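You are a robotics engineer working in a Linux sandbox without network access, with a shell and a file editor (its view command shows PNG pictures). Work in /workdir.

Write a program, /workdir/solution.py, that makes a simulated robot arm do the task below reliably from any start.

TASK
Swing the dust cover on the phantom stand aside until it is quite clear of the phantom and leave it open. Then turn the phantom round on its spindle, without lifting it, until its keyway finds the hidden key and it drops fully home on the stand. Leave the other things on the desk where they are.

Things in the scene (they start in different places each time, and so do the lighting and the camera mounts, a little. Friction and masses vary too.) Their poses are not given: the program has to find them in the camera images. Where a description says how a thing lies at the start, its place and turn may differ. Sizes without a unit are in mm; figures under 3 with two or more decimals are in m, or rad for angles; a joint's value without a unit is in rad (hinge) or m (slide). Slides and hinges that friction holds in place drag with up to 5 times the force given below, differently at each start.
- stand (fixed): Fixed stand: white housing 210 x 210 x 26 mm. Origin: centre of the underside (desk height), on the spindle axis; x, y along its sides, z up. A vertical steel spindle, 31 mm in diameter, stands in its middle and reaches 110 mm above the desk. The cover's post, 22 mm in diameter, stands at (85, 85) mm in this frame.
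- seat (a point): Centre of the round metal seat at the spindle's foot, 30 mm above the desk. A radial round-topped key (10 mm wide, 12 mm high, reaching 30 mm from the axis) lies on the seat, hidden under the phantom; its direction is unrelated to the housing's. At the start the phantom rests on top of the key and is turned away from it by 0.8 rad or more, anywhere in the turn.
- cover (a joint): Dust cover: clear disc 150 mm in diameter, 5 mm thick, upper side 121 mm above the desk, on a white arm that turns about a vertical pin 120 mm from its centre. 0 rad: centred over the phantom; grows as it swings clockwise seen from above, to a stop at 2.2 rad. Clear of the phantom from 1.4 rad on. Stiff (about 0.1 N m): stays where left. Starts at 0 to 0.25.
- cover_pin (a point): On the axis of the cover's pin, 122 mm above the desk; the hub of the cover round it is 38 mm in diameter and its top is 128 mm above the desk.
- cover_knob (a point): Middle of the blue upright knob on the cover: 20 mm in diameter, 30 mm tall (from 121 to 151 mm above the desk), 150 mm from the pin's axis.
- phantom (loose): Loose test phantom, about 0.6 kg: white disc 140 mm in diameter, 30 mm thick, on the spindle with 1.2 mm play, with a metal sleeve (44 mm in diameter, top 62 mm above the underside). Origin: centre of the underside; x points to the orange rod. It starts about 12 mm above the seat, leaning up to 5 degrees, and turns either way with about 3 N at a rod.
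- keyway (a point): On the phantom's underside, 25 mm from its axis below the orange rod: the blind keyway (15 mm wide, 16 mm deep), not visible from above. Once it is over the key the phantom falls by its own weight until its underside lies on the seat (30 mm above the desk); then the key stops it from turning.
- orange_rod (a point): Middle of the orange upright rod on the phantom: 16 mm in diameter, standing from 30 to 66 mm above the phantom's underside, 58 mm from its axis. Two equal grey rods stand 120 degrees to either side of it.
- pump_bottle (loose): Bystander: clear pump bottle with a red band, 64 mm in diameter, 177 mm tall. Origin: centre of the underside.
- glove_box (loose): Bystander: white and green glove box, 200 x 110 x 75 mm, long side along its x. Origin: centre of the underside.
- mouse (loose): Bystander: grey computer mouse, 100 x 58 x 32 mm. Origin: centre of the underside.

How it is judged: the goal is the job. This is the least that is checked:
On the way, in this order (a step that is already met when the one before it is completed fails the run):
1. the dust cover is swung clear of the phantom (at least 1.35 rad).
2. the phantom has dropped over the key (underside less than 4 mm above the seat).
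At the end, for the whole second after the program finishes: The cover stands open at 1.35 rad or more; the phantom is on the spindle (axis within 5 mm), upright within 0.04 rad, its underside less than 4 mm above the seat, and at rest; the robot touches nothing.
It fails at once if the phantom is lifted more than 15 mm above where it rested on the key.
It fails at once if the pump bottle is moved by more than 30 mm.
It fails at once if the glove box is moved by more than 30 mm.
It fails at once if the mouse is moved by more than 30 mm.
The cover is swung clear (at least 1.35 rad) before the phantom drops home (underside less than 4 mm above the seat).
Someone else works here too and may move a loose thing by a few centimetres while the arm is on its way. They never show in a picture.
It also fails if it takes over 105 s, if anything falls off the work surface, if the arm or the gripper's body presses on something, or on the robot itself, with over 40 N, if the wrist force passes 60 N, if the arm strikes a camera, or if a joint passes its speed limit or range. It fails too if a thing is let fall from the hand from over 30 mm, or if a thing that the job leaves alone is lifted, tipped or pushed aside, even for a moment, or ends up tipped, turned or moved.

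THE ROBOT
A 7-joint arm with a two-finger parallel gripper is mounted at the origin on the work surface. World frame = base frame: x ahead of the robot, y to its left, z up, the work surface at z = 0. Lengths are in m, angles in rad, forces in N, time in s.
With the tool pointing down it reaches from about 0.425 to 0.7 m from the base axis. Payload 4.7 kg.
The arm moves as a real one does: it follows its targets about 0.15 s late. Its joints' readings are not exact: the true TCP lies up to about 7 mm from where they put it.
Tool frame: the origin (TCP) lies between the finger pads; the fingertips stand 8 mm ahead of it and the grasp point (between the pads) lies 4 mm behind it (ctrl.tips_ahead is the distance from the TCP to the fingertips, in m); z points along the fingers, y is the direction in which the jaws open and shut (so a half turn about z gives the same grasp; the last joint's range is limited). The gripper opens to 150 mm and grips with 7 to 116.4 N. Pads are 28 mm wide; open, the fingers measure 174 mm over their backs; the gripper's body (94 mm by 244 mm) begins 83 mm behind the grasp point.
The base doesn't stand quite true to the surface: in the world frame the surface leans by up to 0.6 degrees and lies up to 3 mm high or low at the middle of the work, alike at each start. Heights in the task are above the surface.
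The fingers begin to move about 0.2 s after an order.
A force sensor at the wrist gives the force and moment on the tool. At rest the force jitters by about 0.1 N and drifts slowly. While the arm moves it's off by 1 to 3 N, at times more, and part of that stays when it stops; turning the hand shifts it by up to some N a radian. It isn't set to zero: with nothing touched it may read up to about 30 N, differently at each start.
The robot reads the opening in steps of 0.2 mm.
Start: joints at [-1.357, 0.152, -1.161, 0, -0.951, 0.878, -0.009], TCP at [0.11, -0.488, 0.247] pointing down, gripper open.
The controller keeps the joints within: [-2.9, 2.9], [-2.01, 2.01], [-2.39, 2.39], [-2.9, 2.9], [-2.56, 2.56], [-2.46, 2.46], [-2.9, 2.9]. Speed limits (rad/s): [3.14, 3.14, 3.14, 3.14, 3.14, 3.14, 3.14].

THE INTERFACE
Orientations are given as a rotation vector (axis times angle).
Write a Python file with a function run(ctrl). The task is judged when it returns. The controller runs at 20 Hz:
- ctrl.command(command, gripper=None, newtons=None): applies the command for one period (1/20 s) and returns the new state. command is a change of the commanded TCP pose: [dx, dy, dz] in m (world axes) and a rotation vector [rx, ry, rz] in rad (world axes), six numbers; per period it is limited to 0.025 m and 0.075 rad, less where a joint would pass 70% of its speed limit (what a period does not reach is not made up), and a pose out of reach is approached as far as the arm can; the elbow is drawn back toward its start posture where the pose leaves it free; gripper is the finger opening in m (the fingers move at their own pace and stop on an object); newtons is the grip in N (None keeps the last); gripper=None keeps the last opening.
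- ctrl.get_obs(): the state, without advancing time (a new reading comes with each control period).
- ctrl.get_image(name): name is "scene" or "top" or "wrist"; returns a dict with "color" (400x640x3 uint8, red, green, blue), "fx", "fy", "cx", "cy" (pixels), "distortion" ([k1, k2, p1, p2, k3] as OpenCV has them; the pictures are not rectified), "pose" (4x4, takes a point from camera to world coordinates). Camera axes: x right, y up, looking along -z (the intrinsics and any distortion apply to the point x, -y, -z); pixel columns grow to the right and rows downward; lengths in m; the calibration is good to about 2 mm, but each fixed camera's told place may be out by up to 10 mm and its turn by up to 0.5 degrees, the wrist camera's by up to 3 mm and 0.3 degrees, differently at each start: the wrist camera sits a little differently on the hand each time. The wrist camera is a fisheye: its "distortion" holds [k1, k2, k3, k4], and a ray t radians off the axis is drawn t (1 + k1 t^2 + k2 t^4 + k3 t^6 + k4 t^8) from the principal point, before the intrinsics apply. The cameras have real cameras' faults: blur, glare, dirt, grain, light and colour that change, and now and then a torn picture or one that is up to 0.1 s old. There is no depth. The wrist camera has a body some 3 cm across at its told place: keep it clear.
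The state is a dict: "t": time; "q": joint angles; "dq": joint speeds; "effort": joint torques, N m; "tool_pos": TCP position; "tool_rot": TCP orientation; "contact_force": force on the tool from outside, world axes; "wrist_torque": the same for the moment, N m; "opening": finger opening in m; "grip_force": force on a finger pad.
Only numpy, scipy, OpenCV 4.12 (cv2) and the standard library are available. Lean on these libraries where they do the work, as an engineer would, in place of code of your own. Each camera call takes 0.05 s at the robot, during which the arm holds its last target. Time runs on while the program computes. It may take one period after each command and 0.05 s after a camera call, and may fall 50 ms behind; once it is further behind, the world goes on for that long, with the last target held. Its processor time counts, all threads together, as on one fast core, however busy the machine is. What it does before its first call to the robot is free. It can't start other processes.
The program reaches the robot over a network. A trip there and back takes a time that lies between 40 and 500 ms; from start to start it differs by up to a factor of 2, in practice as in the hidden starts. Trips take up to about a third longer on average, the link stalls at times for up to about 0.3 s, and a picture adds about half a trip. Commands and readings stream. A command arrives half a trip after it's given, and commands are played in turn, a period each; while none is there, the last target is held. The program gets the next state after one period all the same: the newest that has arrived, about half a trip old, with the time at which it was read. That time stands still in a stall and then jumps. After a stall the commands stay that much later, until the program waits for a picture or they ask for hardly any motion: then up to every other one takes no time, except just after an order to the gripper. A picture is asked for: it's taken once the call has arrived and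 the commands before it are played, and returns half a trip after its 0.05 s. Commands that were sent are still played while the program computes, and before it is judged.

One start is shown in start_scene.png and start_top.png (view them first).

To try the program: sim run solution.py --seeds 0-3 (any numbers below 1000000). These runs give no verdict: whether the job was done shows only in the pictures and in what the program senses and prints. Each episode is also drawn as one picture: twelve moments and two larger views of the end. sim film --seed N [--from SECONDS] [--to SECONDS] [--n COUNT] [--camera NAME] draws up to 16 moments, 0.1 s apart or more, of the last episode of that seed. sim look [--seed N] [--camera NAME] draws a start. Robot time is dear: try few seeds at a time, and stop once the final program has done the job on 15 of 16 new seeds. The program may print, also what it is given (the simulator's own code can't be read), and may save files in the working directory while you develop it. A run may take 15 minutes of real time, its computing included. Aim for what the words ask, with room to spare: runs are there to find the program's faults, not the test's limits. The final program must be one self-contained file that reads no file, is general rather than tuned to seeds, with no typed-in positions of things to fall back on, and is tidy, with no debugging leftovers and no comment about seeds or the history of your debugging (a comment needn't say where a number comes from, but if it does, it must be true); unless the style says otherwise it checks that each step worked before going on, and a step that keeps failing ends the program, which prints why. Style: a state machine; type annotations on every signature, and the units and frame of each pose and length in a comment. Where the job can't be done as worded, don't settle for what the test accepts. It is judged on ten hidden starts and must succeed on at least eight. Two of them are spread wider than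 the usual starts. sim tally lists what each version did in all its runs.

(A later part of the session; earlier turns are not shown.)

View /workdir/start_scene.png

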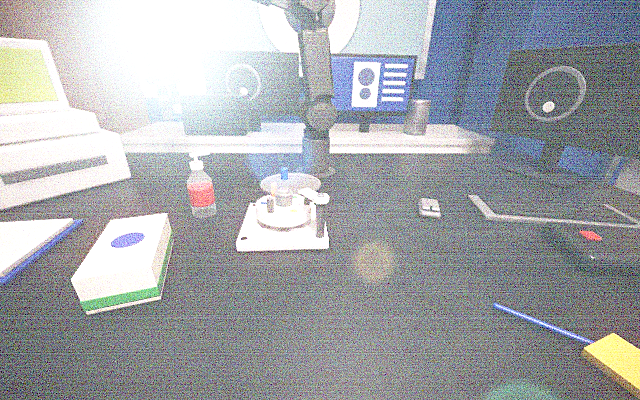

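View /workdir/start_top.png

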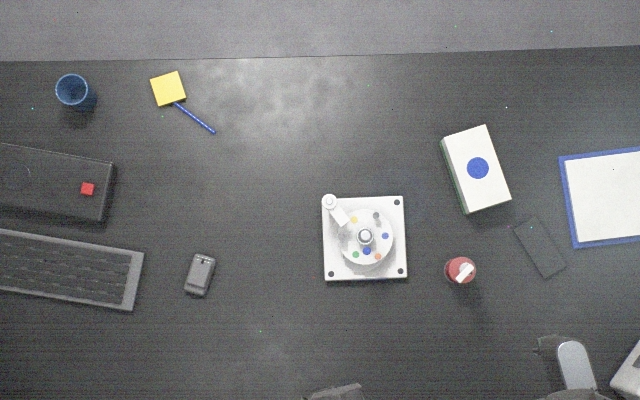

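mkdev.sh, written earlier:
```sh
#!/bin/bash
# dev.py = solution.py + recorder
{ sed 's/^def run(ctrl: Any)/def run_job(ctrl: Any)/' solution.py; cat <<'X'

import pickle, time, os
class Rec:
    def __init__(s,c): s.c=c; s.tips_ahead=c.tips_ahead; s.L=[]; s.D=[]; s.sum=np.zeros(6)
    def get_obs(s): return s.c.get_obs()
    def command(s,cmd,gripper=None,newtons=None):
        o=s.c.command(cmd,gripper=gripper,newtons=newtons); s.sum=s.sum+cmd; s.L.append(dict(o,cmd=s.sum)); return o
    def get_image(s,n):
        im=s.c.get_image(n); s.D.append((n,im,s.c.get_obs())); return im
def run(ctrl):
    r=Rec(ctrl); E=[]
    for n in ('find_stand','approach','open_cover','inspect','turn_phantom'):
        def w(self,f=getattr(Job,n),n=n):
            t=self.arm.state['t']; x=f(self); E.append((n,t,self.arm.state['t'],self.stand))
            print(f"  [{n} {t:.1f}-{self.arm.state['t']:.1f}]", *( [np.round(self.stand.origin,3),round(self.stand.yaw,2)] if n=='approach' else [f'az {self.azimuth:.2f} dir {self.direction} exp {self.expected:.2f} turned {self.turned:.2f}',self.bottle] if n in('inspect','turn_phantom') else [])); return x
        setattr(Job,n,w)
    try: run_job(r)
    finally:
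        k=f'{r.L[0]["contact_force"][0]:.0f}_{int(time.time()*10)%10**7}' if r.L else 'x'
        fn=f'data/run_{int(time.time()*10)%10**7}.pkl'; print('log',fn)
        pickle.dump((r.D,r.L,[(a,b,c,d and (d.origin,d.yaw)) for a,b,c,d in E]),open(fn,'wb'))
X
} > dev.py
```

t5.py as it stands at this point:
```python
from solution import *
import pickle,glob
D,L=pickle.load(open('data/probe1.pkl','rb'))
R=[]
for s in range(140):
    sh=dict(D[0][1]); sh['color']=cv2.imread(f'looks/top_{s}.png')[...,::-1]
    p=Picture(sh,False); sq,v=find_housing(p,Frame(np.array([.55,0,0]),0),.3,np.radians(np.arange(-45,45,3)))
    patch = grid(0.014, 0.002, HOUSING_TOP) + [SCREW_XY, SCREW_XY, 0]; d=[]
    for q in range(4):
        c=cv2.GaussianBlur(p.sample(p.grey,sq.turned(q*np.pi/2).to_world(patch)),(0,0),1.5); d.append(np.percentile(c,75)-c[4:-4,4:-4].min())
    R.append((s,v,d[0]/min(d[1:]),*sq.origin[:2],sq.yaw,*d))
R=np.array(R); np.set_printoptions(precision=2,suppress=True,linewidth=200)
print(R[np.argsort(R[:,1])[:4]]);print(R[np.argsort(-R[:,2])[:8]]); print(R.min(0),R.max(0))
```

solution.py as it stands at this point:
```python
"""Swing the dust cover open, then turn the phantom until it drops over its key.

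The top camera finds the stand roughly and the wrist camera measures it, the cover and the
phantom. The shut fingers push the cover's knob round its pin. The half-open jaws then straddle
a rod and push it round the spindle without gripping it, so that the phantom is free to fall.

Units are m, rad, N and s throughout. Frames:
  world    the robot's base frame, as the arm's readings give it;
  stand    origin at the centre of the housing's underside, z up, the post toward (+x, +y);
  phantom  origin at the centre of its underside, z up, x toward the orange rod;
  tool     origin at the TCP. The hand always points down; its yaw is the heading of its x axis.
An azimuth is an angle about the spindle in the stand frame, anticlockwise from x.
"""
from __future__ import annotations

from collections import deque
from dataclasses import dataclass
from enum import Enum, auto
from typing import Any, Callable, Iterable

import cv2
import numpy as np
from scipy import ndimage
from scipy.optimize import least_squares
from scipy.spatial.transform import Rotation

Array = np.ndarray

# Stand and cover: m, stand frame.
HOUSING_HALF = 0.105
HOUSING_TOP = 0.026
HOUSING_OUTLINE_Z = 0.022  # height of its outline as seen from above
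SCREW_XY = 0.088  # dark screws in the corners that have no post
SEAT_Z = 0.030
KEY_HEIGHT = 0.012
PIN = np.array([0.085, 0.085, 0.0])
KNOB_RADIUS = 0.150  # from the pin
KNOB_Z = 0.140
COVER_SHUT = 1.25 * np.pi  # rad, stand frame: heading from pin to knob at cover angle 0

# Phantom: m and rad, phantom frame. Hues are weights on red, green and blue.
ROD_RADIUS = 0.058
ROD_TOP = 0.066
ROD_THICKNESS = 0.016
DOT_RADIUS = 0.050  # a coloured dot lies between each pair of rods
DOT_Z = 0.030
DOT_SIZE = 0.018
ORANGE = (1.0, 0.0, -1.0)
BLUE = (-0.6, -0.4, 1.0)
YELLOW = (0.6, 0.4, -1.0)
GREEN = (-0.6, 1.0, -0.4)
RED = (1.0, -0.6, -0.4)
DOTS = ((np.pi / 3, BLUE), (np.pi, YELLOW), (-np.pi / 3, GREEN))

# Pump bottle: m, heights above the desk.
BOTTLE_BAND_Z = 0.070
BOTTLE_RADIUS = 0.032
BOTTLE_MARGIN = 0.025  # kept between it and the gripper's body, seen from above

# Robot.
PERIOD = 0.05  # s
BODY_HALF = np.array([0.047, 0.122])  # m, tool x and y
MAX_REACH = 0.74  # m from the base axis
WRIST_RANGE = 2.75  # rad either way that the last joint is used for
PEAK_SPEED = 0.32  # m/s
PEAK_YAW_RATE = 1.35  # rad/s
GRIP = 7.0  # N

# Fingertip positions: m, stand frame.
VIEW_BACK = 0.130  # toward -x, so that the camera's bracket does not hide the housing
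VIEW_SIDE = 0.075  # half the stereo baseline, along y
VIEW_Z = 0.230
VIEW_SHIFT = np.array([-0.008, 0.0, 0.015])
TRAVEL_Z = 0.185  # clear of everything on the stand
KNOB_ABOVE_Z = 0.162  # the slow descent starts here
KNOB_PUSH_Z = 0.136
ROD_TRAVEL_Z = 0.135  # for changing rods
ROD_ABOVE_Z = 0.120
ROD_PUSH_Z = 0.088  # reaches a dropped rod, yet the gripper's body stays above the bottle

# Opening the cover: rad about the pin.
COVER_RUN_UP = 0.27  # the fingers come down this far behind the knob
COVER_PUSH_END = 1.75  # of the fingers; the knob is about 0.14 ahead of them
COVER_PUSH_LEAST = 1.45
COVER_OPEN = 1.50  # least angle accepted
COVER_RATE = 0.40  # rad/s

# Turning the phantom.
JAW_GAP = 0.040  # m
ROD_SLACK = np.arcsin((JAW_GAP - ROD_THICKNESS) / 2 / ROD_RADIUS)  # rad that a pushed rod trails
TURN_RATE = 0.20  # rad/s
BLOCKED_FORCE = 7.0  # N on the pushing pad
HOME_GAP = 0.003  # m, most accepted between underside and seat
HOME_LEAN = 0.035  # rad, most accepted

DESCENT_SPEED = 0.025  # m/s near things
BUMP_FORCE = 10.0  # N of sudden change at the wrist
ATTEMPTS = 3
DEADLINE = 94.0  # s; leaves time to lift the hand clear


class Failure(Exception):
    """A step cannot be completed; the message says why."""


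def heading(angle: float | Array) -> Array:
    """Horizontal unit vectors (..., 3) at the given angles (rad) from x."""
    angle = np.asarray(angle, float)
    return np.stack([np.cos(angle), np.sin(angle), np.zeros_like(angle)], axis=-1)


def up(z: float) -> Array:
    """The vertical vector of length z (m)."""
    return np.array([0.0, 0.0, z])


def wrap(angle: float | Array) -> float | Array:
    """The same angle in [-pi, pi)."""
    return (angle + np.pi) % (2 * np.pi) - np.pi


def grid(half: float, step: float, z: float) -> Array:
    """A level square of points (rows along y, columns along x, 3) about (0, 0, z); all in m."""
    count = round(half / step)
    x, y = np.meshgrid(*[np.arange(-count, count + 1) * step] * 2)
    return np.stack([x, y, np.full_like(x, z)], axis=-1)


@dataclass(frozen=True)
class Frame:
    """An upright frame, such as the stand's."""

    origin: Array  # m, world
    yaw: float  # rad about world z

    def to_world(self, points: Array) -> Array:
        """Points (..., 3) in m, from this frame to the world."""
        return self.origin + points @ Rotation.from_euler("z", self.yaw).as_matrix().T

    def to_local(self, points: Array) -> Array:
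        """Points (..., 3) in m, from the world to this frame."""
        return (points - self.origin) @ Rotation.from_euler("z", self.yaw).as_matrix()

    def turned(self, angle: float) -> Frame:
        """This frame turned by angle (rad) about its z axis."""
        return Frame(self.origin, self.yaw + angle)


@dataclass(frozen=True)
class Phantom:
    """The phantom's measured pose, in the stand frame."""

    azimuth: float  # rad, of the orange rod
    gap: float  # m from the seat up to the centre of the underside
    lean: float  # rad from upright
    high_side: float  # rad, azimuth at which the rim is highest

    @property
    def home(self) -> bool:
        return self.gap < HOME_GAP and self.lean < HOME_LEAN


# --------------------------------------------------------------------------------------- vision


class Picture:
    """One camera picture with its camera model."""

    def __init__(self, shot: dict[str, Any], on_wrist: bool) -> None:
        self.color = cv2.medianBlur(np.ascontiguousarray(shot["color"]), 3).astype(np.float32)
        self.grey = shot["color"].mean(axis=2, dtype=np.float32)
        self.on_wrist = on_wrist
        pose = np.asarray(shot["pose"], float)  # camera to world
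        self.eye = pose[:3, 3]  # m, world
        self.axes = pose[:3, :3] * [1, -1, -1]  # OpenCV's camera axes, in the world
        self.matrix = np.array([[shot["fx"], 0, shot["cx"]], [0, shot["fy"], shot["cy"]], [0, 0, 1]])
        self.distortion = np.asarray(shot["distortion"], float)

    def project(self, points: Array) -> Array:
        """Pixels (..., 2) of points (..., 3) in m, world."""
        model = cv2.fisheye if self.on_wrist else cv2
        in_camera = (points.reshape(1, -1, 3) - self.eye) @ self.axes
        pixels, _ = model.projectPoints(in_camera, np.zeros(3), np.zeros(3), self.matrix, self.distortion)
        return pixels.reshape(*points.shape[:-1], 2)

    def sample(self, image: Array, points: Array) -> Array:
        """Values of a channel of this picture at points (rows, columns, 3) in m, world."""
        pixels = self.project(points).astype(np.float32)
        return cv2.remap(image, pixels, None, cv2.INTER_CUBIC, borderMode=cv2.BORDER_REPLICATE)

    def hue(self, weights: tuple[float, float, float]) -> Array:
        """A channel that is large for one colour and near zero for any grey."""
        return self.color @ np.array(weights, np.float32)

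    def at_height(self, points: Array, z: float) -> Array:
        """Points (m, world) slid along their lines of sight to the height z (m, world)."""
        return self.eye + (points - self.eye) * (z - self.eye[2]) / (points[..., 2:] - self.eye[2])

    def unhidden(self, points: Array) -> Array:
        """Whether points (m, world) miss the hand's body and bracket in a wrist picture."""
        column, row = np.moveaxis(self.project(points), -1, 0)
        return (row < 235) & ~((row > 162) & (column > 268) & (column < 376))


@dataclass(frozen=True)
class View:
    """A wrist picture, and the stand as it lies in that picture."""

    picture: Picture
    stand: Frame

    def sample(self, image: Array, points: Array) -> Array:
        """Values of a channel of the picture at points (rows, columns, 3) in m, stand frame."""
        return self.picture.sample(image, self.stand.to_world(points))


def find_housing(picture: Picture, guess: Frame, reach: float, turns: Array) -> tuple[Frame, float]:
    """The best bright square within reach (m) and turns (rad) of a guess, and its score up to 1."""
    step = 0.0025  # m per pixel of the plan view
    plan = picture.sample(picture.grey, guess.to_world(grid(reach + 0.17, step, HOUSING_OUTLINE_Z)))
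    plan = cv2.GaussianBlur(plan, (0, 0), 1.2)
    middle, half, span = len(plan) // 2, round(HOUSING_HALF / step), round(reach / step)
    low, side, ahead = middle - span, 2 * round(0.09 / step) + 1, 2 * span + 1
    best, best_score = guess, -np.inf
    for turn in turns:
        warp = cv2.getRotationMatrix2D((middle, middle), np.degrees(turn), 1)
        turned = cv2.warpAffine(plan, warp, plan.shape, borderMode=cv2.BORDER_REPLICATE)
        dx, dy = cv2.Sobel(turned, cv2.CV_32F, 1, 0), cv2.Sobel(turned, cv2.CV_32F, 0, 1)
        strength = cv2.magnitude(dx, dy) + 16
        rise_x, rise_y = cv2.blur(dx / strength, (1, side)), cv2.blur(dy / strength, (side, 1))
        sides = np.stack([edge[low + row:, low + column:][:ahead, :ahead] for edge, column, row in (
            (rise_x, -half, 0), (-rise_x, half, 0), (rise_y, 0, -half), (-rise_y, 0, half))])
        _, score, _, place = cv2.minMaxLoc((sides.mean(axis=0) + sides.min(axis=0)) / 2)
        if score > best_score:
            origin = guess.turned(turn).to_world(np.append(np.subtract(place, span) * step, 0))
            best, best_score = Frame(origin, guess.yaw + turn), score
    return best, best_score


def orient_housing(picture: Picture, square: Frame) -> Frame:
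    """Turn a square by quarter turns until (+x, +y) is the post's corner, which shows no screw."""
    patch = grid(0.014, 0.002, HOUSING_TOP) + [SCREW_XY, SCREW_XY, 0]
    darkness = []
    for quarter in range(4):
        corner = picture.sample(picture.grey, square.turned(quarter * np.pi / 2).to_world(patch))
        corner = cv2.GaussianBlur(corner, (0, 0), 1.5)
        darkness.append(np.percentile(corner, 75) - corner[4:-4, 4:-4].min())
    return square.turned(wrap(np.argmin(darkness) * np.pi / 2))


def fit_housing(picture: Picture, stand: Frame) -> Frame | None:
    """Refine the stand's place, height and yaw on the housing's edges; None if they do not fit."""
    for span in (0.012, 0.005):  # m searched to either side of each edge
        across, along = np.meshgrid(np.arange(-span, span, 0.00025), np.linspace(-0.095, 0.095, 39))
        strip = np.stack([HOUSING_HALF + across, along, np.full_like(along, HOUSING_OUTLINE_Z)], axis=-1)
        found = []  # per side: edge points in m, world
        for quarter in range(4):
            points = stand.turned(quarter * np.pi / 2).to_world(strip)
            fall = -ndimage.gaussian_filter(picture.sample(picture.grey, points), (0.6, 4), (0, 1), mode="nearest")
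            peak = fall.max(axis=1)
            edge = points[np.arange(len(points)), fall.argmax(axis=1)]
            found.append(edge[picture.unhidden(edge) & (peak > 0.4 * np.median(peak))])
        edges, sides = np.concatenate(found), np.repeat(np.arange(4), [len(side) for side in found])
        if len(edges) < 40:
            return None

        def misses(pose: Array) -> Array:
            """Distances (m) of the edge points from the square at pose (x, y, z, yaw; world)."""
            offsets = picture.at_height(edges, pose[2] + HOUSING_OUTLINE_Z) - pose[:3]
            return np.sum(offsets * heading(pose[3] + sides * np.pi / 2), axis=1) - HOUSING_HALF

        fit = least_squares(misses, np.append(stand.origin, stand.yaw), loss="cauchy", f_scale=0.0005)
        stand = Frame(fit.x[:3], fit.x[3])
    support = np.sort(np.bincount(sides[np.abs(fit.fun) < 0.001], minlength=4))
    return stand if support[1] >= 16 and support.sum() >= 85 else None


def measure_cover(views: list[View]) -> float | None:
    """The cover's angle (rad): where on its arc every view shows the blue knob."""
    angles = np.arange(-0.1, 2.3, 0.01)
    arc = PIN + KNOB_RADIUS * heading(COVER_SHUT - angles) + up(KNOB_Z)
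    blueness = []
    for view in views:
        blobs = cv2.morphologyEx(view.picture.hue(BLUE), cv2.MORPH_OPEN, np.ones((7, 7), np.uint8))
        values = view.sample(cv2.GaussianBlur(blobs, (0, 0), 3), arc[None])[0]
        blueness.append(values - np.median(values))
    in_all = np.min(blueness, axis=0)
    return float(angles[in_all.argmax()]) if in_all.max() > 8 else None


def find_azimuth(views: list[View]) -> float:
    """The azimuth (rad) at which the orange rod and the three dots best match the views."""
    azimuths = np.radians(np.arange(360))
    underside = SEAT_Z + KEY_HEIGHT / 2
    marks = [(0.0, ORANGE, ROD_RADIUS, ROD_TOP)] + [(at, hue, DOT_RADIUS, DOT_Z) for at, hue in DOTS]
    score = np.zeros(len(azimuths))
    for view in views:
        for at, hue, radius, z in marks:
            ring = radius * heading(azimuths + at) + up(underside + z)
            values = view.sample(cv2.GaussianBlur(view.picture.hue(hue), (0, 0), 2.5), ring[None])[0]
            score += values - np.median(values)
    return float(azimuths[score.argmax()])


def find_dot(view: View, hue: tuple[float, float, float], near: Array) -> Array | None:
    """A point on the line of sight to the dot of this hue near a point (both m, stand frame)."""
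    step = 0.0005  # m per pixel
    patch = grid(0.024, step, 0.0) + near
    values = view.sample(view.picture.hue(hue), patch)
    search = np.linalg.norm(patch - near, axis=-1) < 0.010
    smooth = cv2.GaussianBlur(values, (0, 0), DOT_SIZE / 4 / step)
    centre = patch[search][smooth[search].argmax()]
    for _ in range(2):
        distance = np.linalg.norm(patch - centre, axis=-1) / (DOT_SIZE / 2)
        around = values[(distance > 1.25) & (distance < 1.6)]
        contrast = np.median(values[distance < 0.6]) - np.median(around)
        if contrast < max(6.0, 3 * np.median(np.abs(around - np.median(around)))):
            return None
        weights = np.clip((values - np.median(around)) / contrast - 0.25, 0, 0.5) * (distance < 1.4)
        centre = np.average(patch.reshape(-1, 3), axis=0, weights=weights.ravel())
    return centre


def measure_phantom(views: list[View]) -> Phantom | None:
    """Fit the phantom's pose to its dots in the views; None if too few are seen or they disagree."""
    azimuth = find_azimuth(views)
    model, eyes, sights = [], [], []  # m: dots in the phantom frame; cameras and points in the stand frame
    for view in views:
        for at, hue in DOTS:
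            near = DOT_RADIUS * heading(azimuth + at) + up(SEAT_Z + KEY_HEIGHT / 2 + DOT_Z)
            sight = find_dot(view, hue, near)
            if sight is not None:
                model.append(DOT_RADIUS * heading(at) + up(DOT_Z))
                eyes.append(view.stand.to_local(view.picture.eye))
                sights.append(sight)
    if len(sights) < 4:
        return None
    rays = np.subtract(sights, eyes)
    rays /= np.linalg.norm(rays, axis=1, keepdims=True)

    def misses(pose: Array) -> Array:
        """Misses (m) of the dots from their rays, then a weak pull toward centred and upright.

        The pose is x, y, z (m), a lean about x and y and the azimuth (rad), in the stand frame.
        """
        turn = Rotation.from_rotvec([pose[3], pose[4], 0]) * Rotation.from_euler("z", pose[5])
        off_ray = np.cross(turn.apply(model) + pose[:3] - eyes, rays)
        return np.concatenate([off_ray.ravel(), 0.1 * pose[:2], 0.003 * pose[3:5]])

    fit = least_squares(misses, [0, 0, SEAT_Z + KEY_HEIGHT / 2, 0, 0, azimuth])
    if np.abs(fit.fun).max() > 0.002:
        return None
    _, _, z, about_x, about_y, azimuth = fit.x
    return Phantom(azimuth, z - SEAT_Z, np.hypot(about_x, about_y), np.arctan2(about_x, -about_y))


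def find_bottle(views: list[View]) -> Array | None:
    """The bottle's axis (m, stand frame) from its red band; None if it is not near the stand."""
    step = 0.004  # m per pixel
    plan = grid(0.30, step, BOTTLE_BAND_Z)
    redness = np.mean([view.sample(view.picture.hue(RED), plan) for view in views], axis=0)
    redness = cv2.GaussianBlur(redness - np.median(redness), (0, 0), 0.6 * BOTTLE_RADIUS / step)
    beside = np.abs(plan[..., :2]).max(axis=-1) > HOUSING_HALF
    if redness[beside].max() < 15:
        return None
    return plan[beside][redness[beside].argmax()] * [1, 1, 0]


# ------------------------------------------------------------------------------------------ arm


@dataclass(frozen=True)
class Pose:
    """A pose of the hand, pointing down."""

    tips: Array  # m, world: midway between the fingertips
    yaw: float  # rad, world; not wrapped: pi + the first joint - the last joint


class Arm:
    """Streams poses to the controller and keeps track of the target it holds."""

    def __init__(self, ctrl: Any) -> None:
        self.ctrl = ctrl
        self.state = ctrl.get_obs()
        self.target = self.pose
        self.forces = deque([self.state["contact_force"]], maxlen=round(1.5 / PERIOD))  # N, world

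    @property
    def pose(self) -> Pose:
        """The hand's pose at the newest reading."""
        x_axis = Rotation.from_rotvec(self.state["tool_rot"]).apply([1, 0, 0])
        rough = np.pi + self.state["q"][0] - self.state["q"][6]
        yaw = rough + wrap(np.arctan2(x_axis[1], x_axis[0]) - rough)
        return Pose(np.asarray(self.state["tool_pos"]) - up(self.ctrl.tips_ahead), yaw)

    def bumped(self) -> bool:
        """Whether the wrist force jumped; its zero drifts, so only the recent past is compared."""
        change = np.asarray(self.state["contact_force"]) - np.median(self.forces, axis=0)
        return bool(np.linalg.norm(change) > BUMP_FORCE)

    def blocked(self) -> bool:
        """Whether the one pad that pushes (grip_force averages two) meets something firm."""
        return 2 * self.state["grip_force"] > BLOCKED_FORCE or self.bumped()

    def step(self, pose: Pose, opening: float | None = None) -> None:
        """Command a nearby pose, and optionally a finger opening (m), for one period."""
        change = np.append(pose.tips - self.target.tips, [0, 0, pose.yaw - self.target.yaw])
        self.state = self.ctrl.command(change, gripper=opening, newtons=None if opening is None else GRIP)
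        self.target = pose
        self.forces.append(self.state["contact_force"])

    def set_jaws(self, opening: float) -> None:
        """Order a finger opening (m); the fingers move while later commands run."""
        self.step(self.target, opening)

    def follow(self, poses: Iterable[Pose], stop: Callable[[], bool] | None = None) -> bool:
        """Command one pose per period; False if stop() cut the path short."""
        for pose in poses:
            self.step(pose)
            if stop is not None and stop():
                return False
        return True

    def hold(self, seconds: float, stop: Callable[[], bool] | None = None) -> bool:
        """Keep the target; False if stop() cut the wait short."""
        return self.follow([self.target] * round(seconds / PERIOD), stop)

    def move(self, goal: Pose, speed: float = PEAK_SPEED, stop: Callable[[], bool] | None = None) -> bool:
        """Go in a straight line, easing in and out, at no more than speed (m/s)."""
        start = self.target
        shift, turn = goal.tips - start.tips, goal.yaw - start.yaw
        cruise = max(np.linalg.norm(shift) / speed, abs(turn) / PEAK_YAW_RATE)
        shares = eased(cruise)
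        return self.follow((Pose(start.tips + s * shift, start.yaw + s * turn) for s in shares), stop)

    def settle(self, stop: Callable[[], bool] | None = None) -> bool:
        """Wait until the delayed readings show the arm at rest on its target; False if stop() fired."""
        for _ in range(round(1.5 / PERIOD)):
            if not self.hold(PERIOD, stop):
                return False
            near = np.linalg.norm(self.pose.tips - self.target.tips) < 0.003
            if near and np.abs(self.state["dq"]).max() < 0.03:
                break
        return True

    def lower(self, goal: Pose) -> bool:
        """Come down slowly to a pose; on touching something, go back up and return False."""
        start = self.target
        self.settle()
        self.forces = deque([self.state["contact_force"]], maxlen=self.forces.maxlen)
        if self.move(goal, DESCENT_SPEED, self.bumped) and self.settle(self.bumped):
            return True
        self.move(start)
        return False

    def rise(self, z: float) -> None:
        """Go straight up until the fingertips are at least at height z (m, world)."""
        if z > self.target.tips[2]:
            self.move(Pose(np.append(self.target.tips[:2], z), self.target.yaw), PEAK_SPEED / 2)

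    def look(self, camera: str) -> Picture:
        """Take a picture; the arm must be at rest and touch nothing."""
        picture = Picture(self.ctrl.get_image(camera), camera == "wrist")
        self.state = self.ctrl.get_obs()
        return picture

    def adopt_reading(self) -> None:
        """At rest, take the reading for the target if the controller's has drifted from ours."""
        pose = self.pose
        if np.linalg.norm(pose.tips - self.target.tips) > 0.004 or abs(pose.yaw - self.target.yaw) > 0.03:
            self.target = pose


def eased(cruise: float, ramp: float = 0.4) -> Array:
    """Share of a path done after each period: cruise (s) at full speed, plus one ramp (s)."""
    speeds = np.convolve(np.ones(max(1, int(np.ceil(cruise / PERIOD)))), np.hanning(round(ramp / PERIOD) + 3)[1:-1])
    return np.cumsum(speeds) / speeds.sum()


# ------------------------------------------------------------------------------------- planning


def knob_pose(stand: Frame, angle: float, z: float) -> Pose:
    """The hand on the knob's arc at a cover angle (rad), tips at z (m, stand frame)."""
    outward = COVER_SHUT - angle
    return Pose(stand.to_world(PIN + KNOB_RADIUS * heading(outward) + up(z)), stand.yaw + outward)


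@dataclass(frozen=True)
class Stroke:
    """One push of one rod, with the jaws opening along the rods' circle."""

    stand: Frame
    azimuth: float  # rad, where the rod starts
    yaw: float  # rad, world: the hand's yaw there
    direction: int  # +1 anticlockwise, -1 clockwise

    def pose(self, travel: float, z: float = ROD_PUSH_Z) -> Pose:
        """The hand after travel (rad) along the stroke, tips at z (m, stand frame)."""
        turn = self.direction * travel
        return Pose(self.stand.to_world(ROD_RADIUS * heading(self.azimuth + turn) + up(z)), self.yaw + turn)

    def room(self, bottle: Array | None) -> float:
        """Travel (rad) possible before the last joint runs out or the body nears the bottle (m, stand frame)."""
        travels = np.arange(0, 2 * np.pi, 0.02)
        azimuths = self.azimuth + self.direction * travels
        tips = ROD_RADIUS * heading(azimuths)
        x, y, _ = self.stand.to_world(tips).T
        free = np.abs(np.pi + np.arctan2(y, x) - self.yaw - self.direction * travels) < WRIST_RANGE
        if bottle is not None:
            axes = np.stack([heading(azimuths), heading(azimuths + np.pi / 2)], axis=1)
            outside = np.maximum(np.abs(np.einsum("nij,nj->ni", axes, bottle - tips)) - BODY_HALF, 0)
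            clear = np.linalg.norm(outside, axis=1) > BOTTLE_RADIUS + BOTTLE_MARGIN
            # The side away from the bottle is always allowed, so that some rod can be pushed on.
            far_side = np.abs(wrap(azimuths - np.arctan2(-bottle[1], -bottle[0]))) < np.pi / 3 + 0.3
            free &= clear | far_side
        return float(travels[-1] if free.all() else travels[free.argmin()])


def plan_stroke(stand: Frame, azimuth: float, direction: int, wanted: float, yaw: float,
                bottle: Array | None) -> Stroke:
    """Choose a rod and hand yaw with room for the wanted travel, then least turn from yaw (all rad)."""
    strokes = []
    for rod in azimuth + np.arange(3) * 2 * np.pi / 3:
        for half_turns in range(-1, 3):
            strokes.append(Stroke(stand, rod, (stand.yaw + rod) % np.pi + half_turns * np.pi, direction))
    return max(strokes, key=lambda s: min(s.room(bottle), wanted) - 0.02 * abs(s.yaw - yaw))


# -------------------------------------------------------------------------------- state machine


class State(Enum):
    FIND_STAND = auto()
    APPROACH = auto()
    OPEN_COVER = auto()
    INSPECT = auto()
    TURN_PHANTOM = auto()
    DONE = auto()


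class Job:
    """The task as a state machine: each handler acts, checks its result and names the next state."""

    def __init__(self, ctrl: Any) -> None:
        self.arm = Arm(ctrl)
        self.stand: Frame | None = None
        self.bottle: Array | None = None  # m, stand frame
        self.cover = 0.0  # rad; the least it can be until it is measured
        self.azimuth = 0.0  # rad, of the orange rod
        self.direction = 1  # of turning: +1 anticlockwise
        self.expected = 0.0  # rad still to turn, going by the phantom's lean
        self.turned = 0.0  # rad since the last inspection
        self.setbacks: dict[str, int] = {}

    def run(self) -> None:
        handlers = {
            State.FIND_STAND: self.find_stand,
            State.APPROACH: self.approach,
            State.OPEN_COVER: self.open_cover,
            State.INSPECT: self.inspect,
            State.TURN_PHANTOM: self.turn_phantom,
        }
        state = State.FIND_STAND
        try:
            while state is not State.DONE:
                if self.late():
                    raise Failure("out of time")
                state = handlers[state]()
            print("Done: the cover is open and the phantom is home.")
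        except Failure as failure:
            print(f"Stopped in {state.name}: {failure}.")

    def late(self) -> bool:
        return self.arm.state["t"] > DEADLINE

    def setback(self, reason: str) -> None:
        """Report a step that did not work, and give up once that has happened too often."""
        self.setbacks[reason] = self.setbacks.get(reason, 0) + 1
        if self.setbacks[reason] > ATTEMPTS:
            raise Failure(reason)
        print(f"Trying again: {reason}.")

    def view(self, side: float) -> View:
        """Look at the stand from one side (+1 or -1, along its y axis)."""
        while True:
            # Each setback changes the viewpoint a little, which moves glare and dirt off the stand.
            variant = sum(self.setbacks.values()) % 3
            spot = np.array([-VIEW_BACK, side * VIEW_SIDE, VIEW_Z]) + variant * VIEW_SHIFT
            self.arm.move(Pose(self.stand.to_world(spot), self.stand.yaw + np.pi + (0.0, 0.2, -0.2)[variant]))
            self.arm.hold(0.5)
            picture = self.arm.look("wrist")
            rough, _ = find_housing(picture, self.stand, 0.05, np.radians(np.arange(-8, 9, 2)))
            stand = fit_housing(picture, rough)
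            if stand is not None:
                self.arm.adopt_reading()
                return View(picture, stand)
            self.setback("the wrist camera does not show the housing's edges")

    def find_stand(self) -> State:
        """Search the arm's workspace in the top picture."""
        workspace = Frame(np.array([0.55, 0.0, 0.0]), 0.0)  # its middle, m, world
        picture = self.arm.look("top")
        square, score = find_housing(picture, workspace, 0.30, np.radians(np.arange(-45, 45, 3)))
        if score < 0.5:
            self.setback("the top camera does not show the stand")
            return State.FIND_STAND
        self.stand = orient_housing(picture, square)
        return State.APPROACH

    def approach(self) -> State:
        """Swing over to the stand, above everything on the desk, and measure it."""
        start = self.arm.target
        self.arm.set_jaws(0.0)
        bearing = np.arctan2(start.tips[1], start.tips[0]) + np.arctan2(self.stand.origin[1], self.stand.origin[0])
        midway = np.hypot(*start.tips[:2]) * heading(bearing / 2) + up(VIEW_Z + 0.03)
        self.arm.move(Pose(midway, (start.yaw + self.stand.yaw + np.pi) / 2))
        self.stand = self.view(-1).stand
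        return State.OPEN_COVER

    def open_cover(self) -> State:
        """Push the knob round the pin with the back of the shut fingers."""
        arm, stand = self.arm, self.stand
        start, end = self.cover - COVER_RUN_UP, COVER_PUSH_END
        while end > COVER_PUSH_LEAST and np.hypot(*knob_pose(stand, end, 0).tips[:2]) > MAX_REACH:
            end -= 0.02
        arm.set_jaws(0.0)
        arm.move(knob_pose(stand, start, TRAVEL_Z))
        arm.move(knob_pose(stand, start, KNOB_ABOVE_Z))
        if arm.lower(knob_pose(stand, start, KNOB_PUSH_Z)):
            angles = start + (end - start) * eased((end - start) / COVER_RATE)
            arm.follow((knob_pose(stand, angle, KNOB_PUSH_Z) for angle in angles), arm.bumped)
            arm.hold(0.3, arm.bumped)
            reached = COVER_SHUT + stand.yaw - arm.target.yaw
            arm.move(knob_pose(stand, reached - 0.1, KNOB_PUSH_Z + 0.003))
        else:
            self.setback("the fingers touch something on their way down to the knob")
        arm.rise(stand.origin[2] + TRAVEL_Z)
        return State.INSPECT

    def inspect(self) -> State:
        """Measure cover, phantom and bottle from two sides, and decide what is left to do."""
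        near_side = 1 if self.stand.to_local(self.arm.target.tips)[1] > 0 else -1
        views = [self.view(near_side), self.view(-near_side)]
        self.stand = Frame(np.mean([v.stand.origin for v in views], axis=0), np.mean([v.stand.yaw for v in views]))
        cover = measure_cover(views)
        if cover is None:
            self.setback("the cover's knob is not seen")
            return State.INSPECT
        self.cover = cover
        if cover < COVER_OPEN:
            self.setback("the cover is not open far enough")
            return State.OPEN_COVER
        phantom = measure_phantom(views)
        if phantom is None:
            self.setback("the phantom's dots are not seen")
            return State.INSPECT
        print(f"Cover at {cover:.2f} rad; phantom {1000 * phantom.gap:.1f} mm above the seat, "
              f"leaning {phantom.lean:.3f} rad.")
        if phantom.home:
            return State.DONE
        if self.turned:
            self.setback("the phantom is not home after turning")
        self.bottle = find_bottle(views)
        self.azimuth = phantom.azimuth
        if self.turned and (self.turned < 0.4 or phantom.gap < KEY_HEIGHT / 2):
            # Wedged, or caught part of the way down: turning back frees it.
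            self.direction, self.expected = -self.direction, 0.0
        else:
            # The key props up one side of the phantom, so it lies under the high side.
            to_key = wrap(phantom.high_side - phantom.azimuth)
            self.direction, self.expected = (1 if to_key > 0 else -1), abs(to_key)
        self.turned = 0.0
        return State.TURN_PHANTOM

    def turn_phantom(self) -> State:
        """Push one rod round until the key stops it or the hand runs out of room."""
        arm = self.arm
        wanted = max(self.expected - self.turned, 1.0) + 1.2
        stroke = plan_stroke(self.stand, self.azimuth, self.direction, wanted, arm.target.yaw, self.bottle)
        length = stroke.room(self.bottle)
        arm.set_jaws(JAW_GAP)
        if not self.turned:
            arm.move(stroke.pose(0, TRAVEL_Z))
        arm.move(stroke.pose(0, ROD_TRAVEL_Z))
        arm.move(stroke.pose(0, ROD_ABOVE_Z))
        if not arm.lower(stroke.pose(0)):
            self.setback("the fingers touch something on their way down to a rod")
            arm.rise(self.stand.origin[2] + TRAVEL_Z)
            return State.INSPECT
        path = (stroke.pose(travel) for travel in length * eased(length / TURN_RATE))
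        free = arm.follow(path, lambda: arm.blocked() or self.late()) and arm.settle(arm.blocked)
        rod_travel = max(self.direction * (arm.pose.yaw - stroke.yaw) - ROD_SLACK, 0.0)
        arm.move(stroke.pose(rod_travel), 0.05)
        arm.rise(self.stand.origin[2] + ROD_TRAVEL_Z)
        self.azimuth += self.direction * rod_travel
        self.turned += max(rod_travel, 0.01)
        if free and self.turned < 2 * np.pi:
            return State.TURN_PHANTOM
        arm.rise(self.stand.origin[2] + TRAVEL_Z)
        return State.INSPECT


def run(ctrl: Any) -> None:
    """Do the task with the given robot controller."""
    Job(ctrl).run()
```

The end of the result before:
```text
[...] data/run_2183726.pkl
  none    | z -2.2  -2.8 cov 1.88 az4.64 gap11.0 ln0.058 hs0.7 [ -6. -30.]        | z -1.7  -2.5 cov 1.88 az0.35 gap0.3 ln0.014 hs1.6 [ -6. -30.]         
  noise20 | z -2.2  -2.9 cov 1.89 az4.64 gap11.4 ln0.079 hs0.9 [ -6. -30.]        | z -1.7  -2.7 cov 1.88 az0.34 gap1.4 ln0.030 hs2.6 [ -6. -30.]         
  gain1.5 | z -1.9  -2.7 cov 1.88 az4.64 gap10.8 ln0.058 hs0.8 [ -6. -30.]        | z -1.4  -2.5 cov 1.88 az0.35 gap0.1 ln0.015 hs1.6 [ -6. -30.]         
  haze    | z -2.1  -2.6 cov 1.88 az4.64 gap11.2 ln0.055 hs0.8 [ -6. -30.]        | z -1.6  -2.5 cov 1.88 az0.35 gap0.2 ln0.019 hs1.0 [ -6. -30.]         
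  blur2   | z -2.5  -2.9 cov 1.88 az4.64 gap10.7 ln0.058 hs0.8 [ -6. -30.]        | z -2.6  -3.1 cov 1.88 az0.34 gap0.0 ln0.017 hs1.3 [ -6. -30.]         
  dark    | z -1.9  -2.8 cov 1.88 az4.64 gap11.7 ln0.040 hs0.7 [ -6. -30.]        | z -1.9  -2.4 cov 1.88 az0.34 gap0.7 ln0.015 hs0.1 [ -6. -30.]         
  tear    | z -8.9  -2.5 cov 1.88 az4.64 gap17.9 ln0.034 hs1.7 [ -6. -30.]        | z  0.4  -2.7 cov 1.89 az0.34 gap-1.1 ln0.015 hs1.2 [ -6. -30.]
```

```bash
cd /workdir; python3 - <<'E'
s=open('solution.py').read()
def rep(a,b,n=1):
    global s
    assert s.count(a)>=1,a
    s=s.replace(a,b)
a=s.index('def orient_housing'); b=s.index('def fit_housing')
s=s[:a]+'''def orient_housing(picture: Picture, square: Frame) -> Frame:
    """Turn a square by quarter turns until (+x, +y) is the corner with the white hub and no screw."""
    screw = grid(0.014, 0.002, HOUSING_TOP) + [SCREW_XY, SCREW_XY, 0]
    hub = grid(0.014, 0.002, HUB_TOP) + PIN
    scores = []
    for quarter in range(4):
        stand = square.turned(quarter * np.pi / 2)
        corner = cv2.GaussianBlur(picture.sample(picture.grey, stand.to_world(screw)), (0, 0), 1.5)
        screw_darkness = np.percentile(corner, 75) - corner[4:-4, 4:-4].min()
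        hub_brightness = np.percentile(picture.sample(picture.grey, stand.to_world(hub)), 15)
        scores.append(hub_brightness - screw_darkness)
    return square.turned(wrap(np.argmax(scores) * np.pi / 2))


'''+s[b:]
rep("KNOB_RADIUS =","HUB_TOP = 0.128\nKNOB_RADIUS =")
a=s.index('            picture = self.arm.look("wrist")'); b=s.index('    def find_stand')
s=s[:a]+'''            # Two pictures in a row must agree, so that a torn or late one is not believed.
            previous = None
            for _ in range(4):
                picture = self.arm.look("wrist")
                rough, _ = find_housing(picture, self.stand, 0.05, np.radians(np.arange(-8, 9, 2)))
                stand = fit_housing(picture, rough)
                if stand and previous and np.linalg.norm(stand.origin - previous.origin) < 0.0015:
                    self.arm.adopt_reading()
                    return View(picture, stand)
                previous = stand or previous
            self.setback("the wrist camera does not show the housing's edges")

'''+s[b:]
rep('''        if phantom.home:
            return State.DONE
''','''        if phantom.home:
            # The key's stop, felt by the finger, or a second inspection must bear this out.
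            confirmed, self.seems_home = self.seems_home, True
            return State.DONE if confirmed else State.INSPECT
        self.seems_home = False
''')
rep("        self.setbacks: dict","        self.seems_home = False\n        self.setbacks: dict")
rep('''        if free and self.turned < 2 * np.pi:
''','''        self.seems_home = not free
        if free and self.turned < 2 * np.pi:
''')
open('solution.py','w').write(s)
E
cat > t5.py <<'E'
from solution import *
import pickle,glob
D,L=pickle.load(open('data/probe1.pkl','rb'))
R=[]
for s in range(140):
    sh=dict(D[0][1]); sh['color']=cv2.imread(f'looks/top_{s}.png')[...,::-1]
    p=Picture(sh,False); sq,v=find_housing(p,Frame(np.array([.55,0,0]),0),.3,np.radians(np.arange(-45,45,3)))
    patch = grid(0.014, 0.002, HOUSING_TOP) + [SCREW_XY, SCREW_XY, 0]; d=[]
    for q in range(4):
        st=sq.turned(q*np.pi/2);c=cv2.GaussianBlur(p.sample(p.grey,st.to_world(patch)),(0,0),1.5); d.append(np.percentile(p.sample(p.grey,st.to_world(grid(.014,.002,HUB_TOP)+PIN)),15)-np.percentile(c,75)+c[4:-4,4:-4].min())
    R.append((s,d[0]-max(d[1:]),orient_housing(p,sq).yaw-sq.yaw,*d))
R=np.array(R); np.set_printoptions(precision=1,suppress=True,linewidth=200)
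print(R[np.argsort(R[:,1])[:8]],np.abs(R[:,2]).max())
E
python3 t5.py; ./mkdev.sh; python3 - <<'E'
s=open('dev.py').read()
s=s.replace("    Job(ctrl).run()\n","""    j=Job(ctrl); j.run(); a=j.arm
    a.set_jaws(0.0); P=lambda z:Pose(j.stand.to_world(up(z)),j.stand.yaw+np.pi)
    a.move(P(.185)); a.move(P(.12),.1); a.hold(1); f0=a.state['contact_force'][2]; log=[]
    for z in np.arange(.12,.1,-.0003):
        a.step(P(z)); f=a.state['contact_force'][2]-f0; log.append((round(float(j.stand.to_local(a.pose.tips)[2])*1e3,1),round(float(f),1)))
        if f>6: break
    print('touch',log[-9:]); a.move(P(.15))
""")
open('dev_touch.py','w').write(s)
E
for s in 45 71 87; do sim run dev_touch.py --seeds $s; done
```

```text
[[ 60.  -11.9   1.6  92.9 104.8 -39.3 -52.3]
 [ 42.    0.7   0.  107.4  56.7 106.7  -5. ]
 [ 50.   25.1   0.  103.3  -8.9  78.2 -74.9]
 [124.   27.    0.  119.4  92.4 -30.6 -40.9]
 [ 78.   37.5   0.  235.1 197.6  76.8  61.2]
 [ 46.   42.1   0.  110.   67.9 -16.6 -60.5]
 [114.   54.7   0.   81.7  27.  -74.5 -76.1]
 [ 45.   59.3   0.  254.2 111.5 194.8  38.7]] 1.5707963267948966
seed 45: ran (46.78 s, 0.16 s of it while the program computed)
  peaks (forces smoothed over 0.04 s; joint_speed as a share of its limit): {'wrist_N': 17.8, 'joint_speed': 0.55}
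  printed:
      [find_stand 0.0-0.2]
      [approach 0.2-4.1] [ 0.464  0.062 -0.003] 0.21
      [open_cover 4.1-14.7]
    Cover at 1.90 rad; phantom 11.1 mm above the seat, leaning 0.039 rad.
      [inspect 14.7-18.8] az 5.26 dir 1 exp 1.94 turned 0.00 None
      [turn_phantom 18.8-35.9] az 7.05 dir 1 exp 1.94 turned 1.79 None
    Cover at 1.90 rad; phantom 0.4 mm above the seat, leaning 0.008 rad.
      [inspect 35.9-39.9] az 7.05 dir 1 exp 1.94 turned 1.79 None
    Done: the cover is open and the phantom is home.
    touch [(113.4, -0.2), (113.1, 0.2), (112.8, -0.1), (112.5, -0.3), (112.2, -0.5), (112.1, 1.1), (112.1, 3.9), (112.1, 5.7), (112.0, 6.4)]
    log data/run_2189120.pkl
seed 45 drawn, picture: /workdir/pics/film_8_45.png
1 run
seed 71: ran (52.82 s, 0.17 s of it while the program computed)
  peaks (forces smoothed over 0.04 s; joint_speed as a share of its limit): {'wrist_N': 14.86, 'joint_speed': 0.53}
  printed:
      [find_stand 0.0-0.2]
      [approach 0.2-4.0] [ 0.519  0.026 -0.001] 0.09
      [open_cover 4.0-14.6]
    Cover at 1.85 rad; phantom 8.2 mm above the seat, leaning 0.090 rad.
      [inspect 14.6-18.5] az 0.65 dir -1 exp 2.85 turned 0.00 [-0.144 -0.3    0.   ]
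      [turn_phantom 18.5-41.3] az -2.20 dir -1 exp 2.85 turned 2.84 [-0.144 -0.3    0.   ]
    Cover at 1.85 rad; phantom -1.4 mm above the seat, leaning 0.022 rad.
      [inspect 41.3-45.4] az -2.20 dir -1 exp 2.85 turned 2.84 [-0.144 -0.3    0.   ]
    Done: the cover is open and the phantom is home.
    touch [(110.1, 0.2), (109.8, 0.3), (109.5, 0.2), (109.2, -0.0), (108.9, 0.2), (108.8, 1.9), (108.8, 3.5), (108.7, 4.8), (108.7, 6.6)]
    log data/run_2189621.pkl
seed 71 drawn, picture: /workdir/pics/film_9_71.png
1 run
seed 87: ran (43.83 s, 0.18 s of it while the program computed)
  peaks (forces smoothed over 0.04 s; joint_speed as a share of its limit): {'wrist_N': 17.03, 'joint_speed': 0.48}
  printed:
      [find_stand 0.0-0.2]
      [approach 0.2-4.4] [ 0.493  0.098 -0.005] -0.01
      [open_cover 4.4-15.0]
    Cover at 1.86 rad; phantom 10.3 mm above the seat, leaning 0.048 rad.
      [inspect 15.0-19.2] az 0.83 dir -1 exp 0.57 turned 0.00 [0.3   0.276 0.   ]
      [turn_phantom 19.2-32.7] az -0.33 dir -1 exp 0.57 turned 1.16 [0.3   0.276 0.   ]
    Cover at 1.87 rad; phantom 0.4 mm above the seat, leaning 0.020 rad.
      [inspect 32.7-37.3] az -0.33 dir -1 exp 0.57 turned 1.16 [0.3   0.276 0.   ]
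    Done: the cover is open and the phantom is home.
    touch [(115.2, -0.2), (114.9, -0.6), (114.6, -0.3), (114.3, -0.1), (114.0, -0.2), (113.9, 0.8), (113.8, 3.3), (113.8, 5.5), (113.8, 6.1)]
    log data/run_2189963.pkl
seed 87 drawn, picture: /workdir/pics/film_10_87.png
1 run
```

```bash
cd /workdir; cat > t7.py <<'E'
from solution import *
import pickle,glob
D,L=pickle.load(open('data/probe1.pkl','rb'))
T=[]
for s in (60,42,50,124,78,46,120,70,121,139,114,18):
    sh=dict(D[0][1]); sh['color']=cv2.imread(f'looks/top_{s}.png')[...,::-1]
    p=Picture(sh,False); sq,v=find_housing(p,Frame(np.array([.55,0,0]),0),.3,np.radians(np.arange(-45,45,3)))
    T.append(p.sample(p.color,sq.to_world(grid(.14,.0008,.026))))
cv2.imwrite('m.png',np.vstack([np.hstack(T[i:i+4]) for i in (0,4,8)]).clip(0,255).astype(np.uint8)[...,::-1])
E
python3 t7.py
```

View /workdir/m.png

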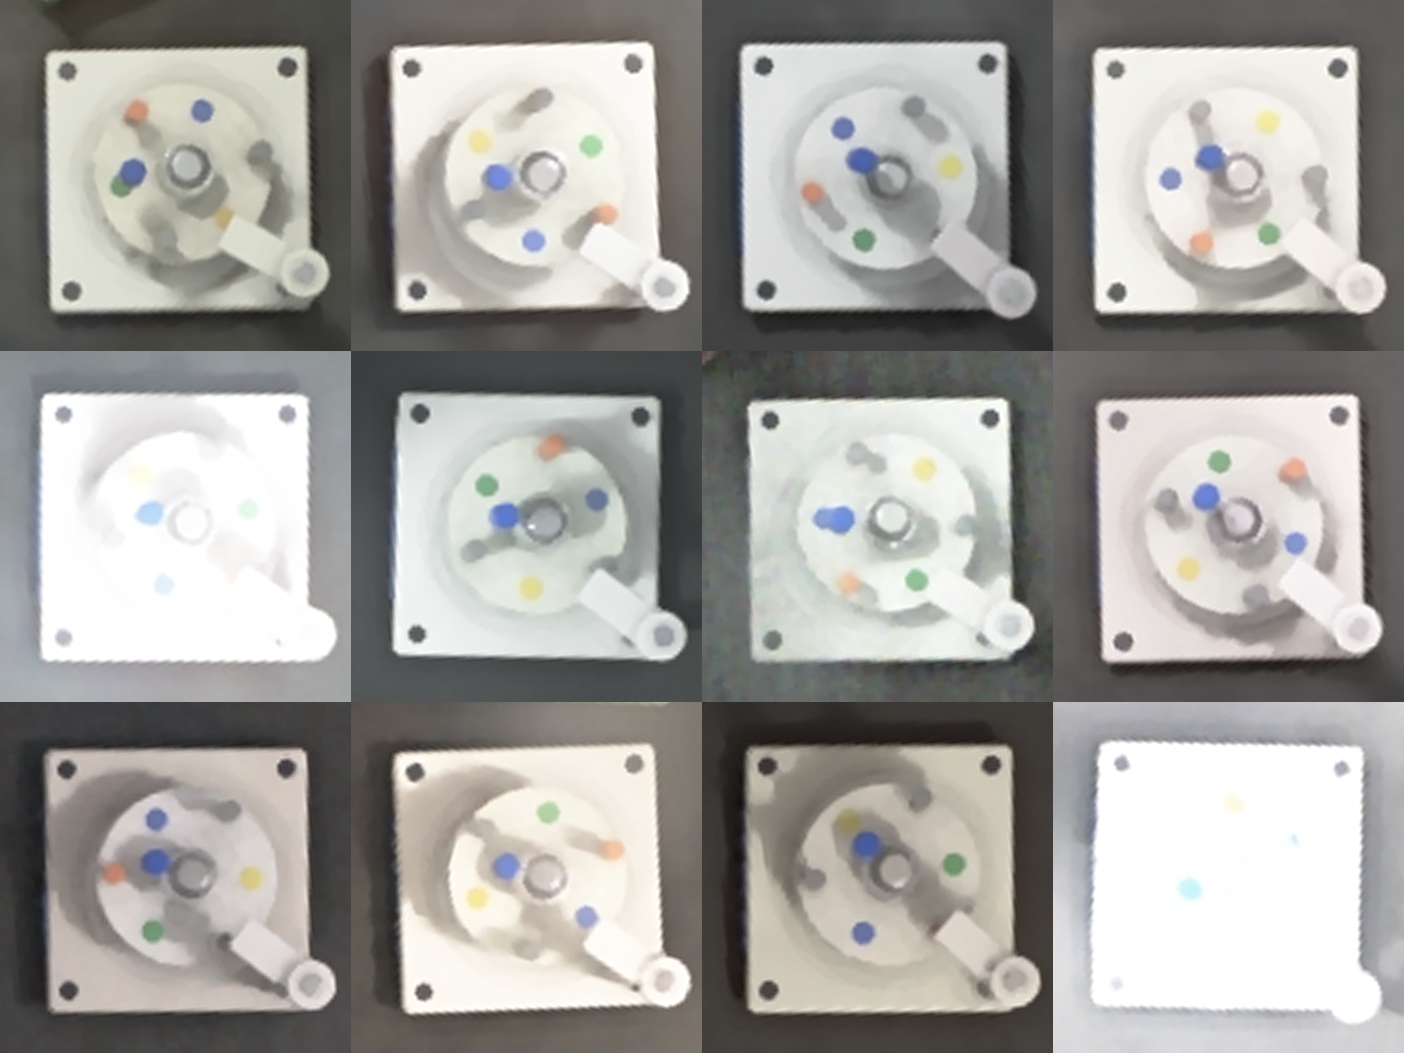

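```bash
cd /workdir; python3 - <<'E'
s=open('solution.py').read()
def rep(a,b,n=1):
    global s
    assert s.count(a)>=1,a
    s=s.replace(a,b)
a=s.index('def orient_housing'); b=s.index('def fit_housing')
s=s[:a]+'''def screw_likeness(picture: Picture, stand: Frame) -> float:
    """How well, up to 1, the housing's (+x, +y) corner matches a round dark screw."""
    step = 0.001  # m per pixel
    head = np.linalg.norm(grid(0.011, step, 0.0), axis=-1) > SCREW_SIZE / 2
    template = cv2.GaussianBlur(head.astype(np.float32), (0, 0), 1.5)
    corner = picture.sample(picture.grey, stand.to_world(grid(0.017, step, HOUSING_TOP) + SCREW))
    return float(cv2.matchTemplate(corner, template, cv2.TM_CCOEFF_NORMED).max())


def orient_housing(picture: Picture, square: Frame) -> Frame:
    """Turn a square by quarter turns until (+x, +y) is the post's corner, which shows no screw."""
    options = [square.turned(quarter * np.pi / 2) for quarter in (-1, 0, 1, 2)]
    return min(options, key=lambda stand: screw_likeness(picture, stand))


'''+s[b:]
rep("HUB_TOP = 0.128\n","")
rep("SCREW_XY = 0.088  # dark screws in the corners that have no post\n","SCREW = np.array([0.088, 0.088, 0.0])  # one shows like this in each corner but the post's\nSCREW_SIZE = 0.015\n")
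rep("ROD_PUSH_Z = 0.088","ROD_PUSH_Z = 0.090"); rep("KNOB_PUSH_Z = 0.136","KNOB_PUSH_Z = 0.138")
rep("DESCENT_SPEED = 0.025","DESCENT_SPEED = 0.012"); rep("KNOB_ABOVE_Z = 0.162","KNOB_ABOVE_Z = 0.160")
rep("    beside = np.abs(plan[..., :2]).max(axis=-1) > HOUSING_HALF\n","    beside = (np.abs(plan[..., :2]).max(axis=-1) > HOUSING_HALF) & (np.hypot(plan[..., 0], plan[..., 1]) < 0.26)\n")
open('solution.py','w').write(s)
E
cat > t5.py <<'E'
from solution import *
import pickle,glob
D,L=pickle.load(open('data/probe1.pkl','rb'))
R=[]
for s in range(140):
    sh=dict(D[0][1]); sh['color']=cv2.imread(f'looks/top_{s}.png')[...,::-1]
    p=Picture(sh,False); sq,v=find_housing(p,Frame(np.array([.55,0,0]),0),.3,np.radians(np.arange(-45,45,3)))
    d=[screw_likeness(p,sq.turned(q*np.pi/2)) for q in range(4)]
    R.append((s,min(d[1:])-d[0],orient_housing(p,sq).yaw-sq.yaw,*d))
R=np.array(R); np.set_printoptions(precision=2,suppress=True,linewidth=200)
print(R[np.argsort(R[:,1])[:8]],np.abs(R[:,2]).max(),R[:,4:].min(),R[:,3].max())
E
python3 t5.py
```

```text
[[ 26.     0.01   0.     0.94   0.98   0.99   0.94]
 [  2.     0.03   0.     0.94   0.99   0.98   0.98]
 [ 49.     0.07   0.     0.88   0.99   0.95   0.99]
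 [ 99.     0.12   0.     0.86   0.98   0.99   0.98]
 [129.     0.12   0.     0.87   0.99   0.99   0.99]
 [ 53.     0.16   0.     0.83   0.99   0.98   0.99]
 [138.     0.17   0.     0.81   0.99   0.98   0.99]
 [  9.     0.17   0.     0.76   0.94   0.94   0.95]] 0.0 0.8020265102386475 0.9440561532974243
```

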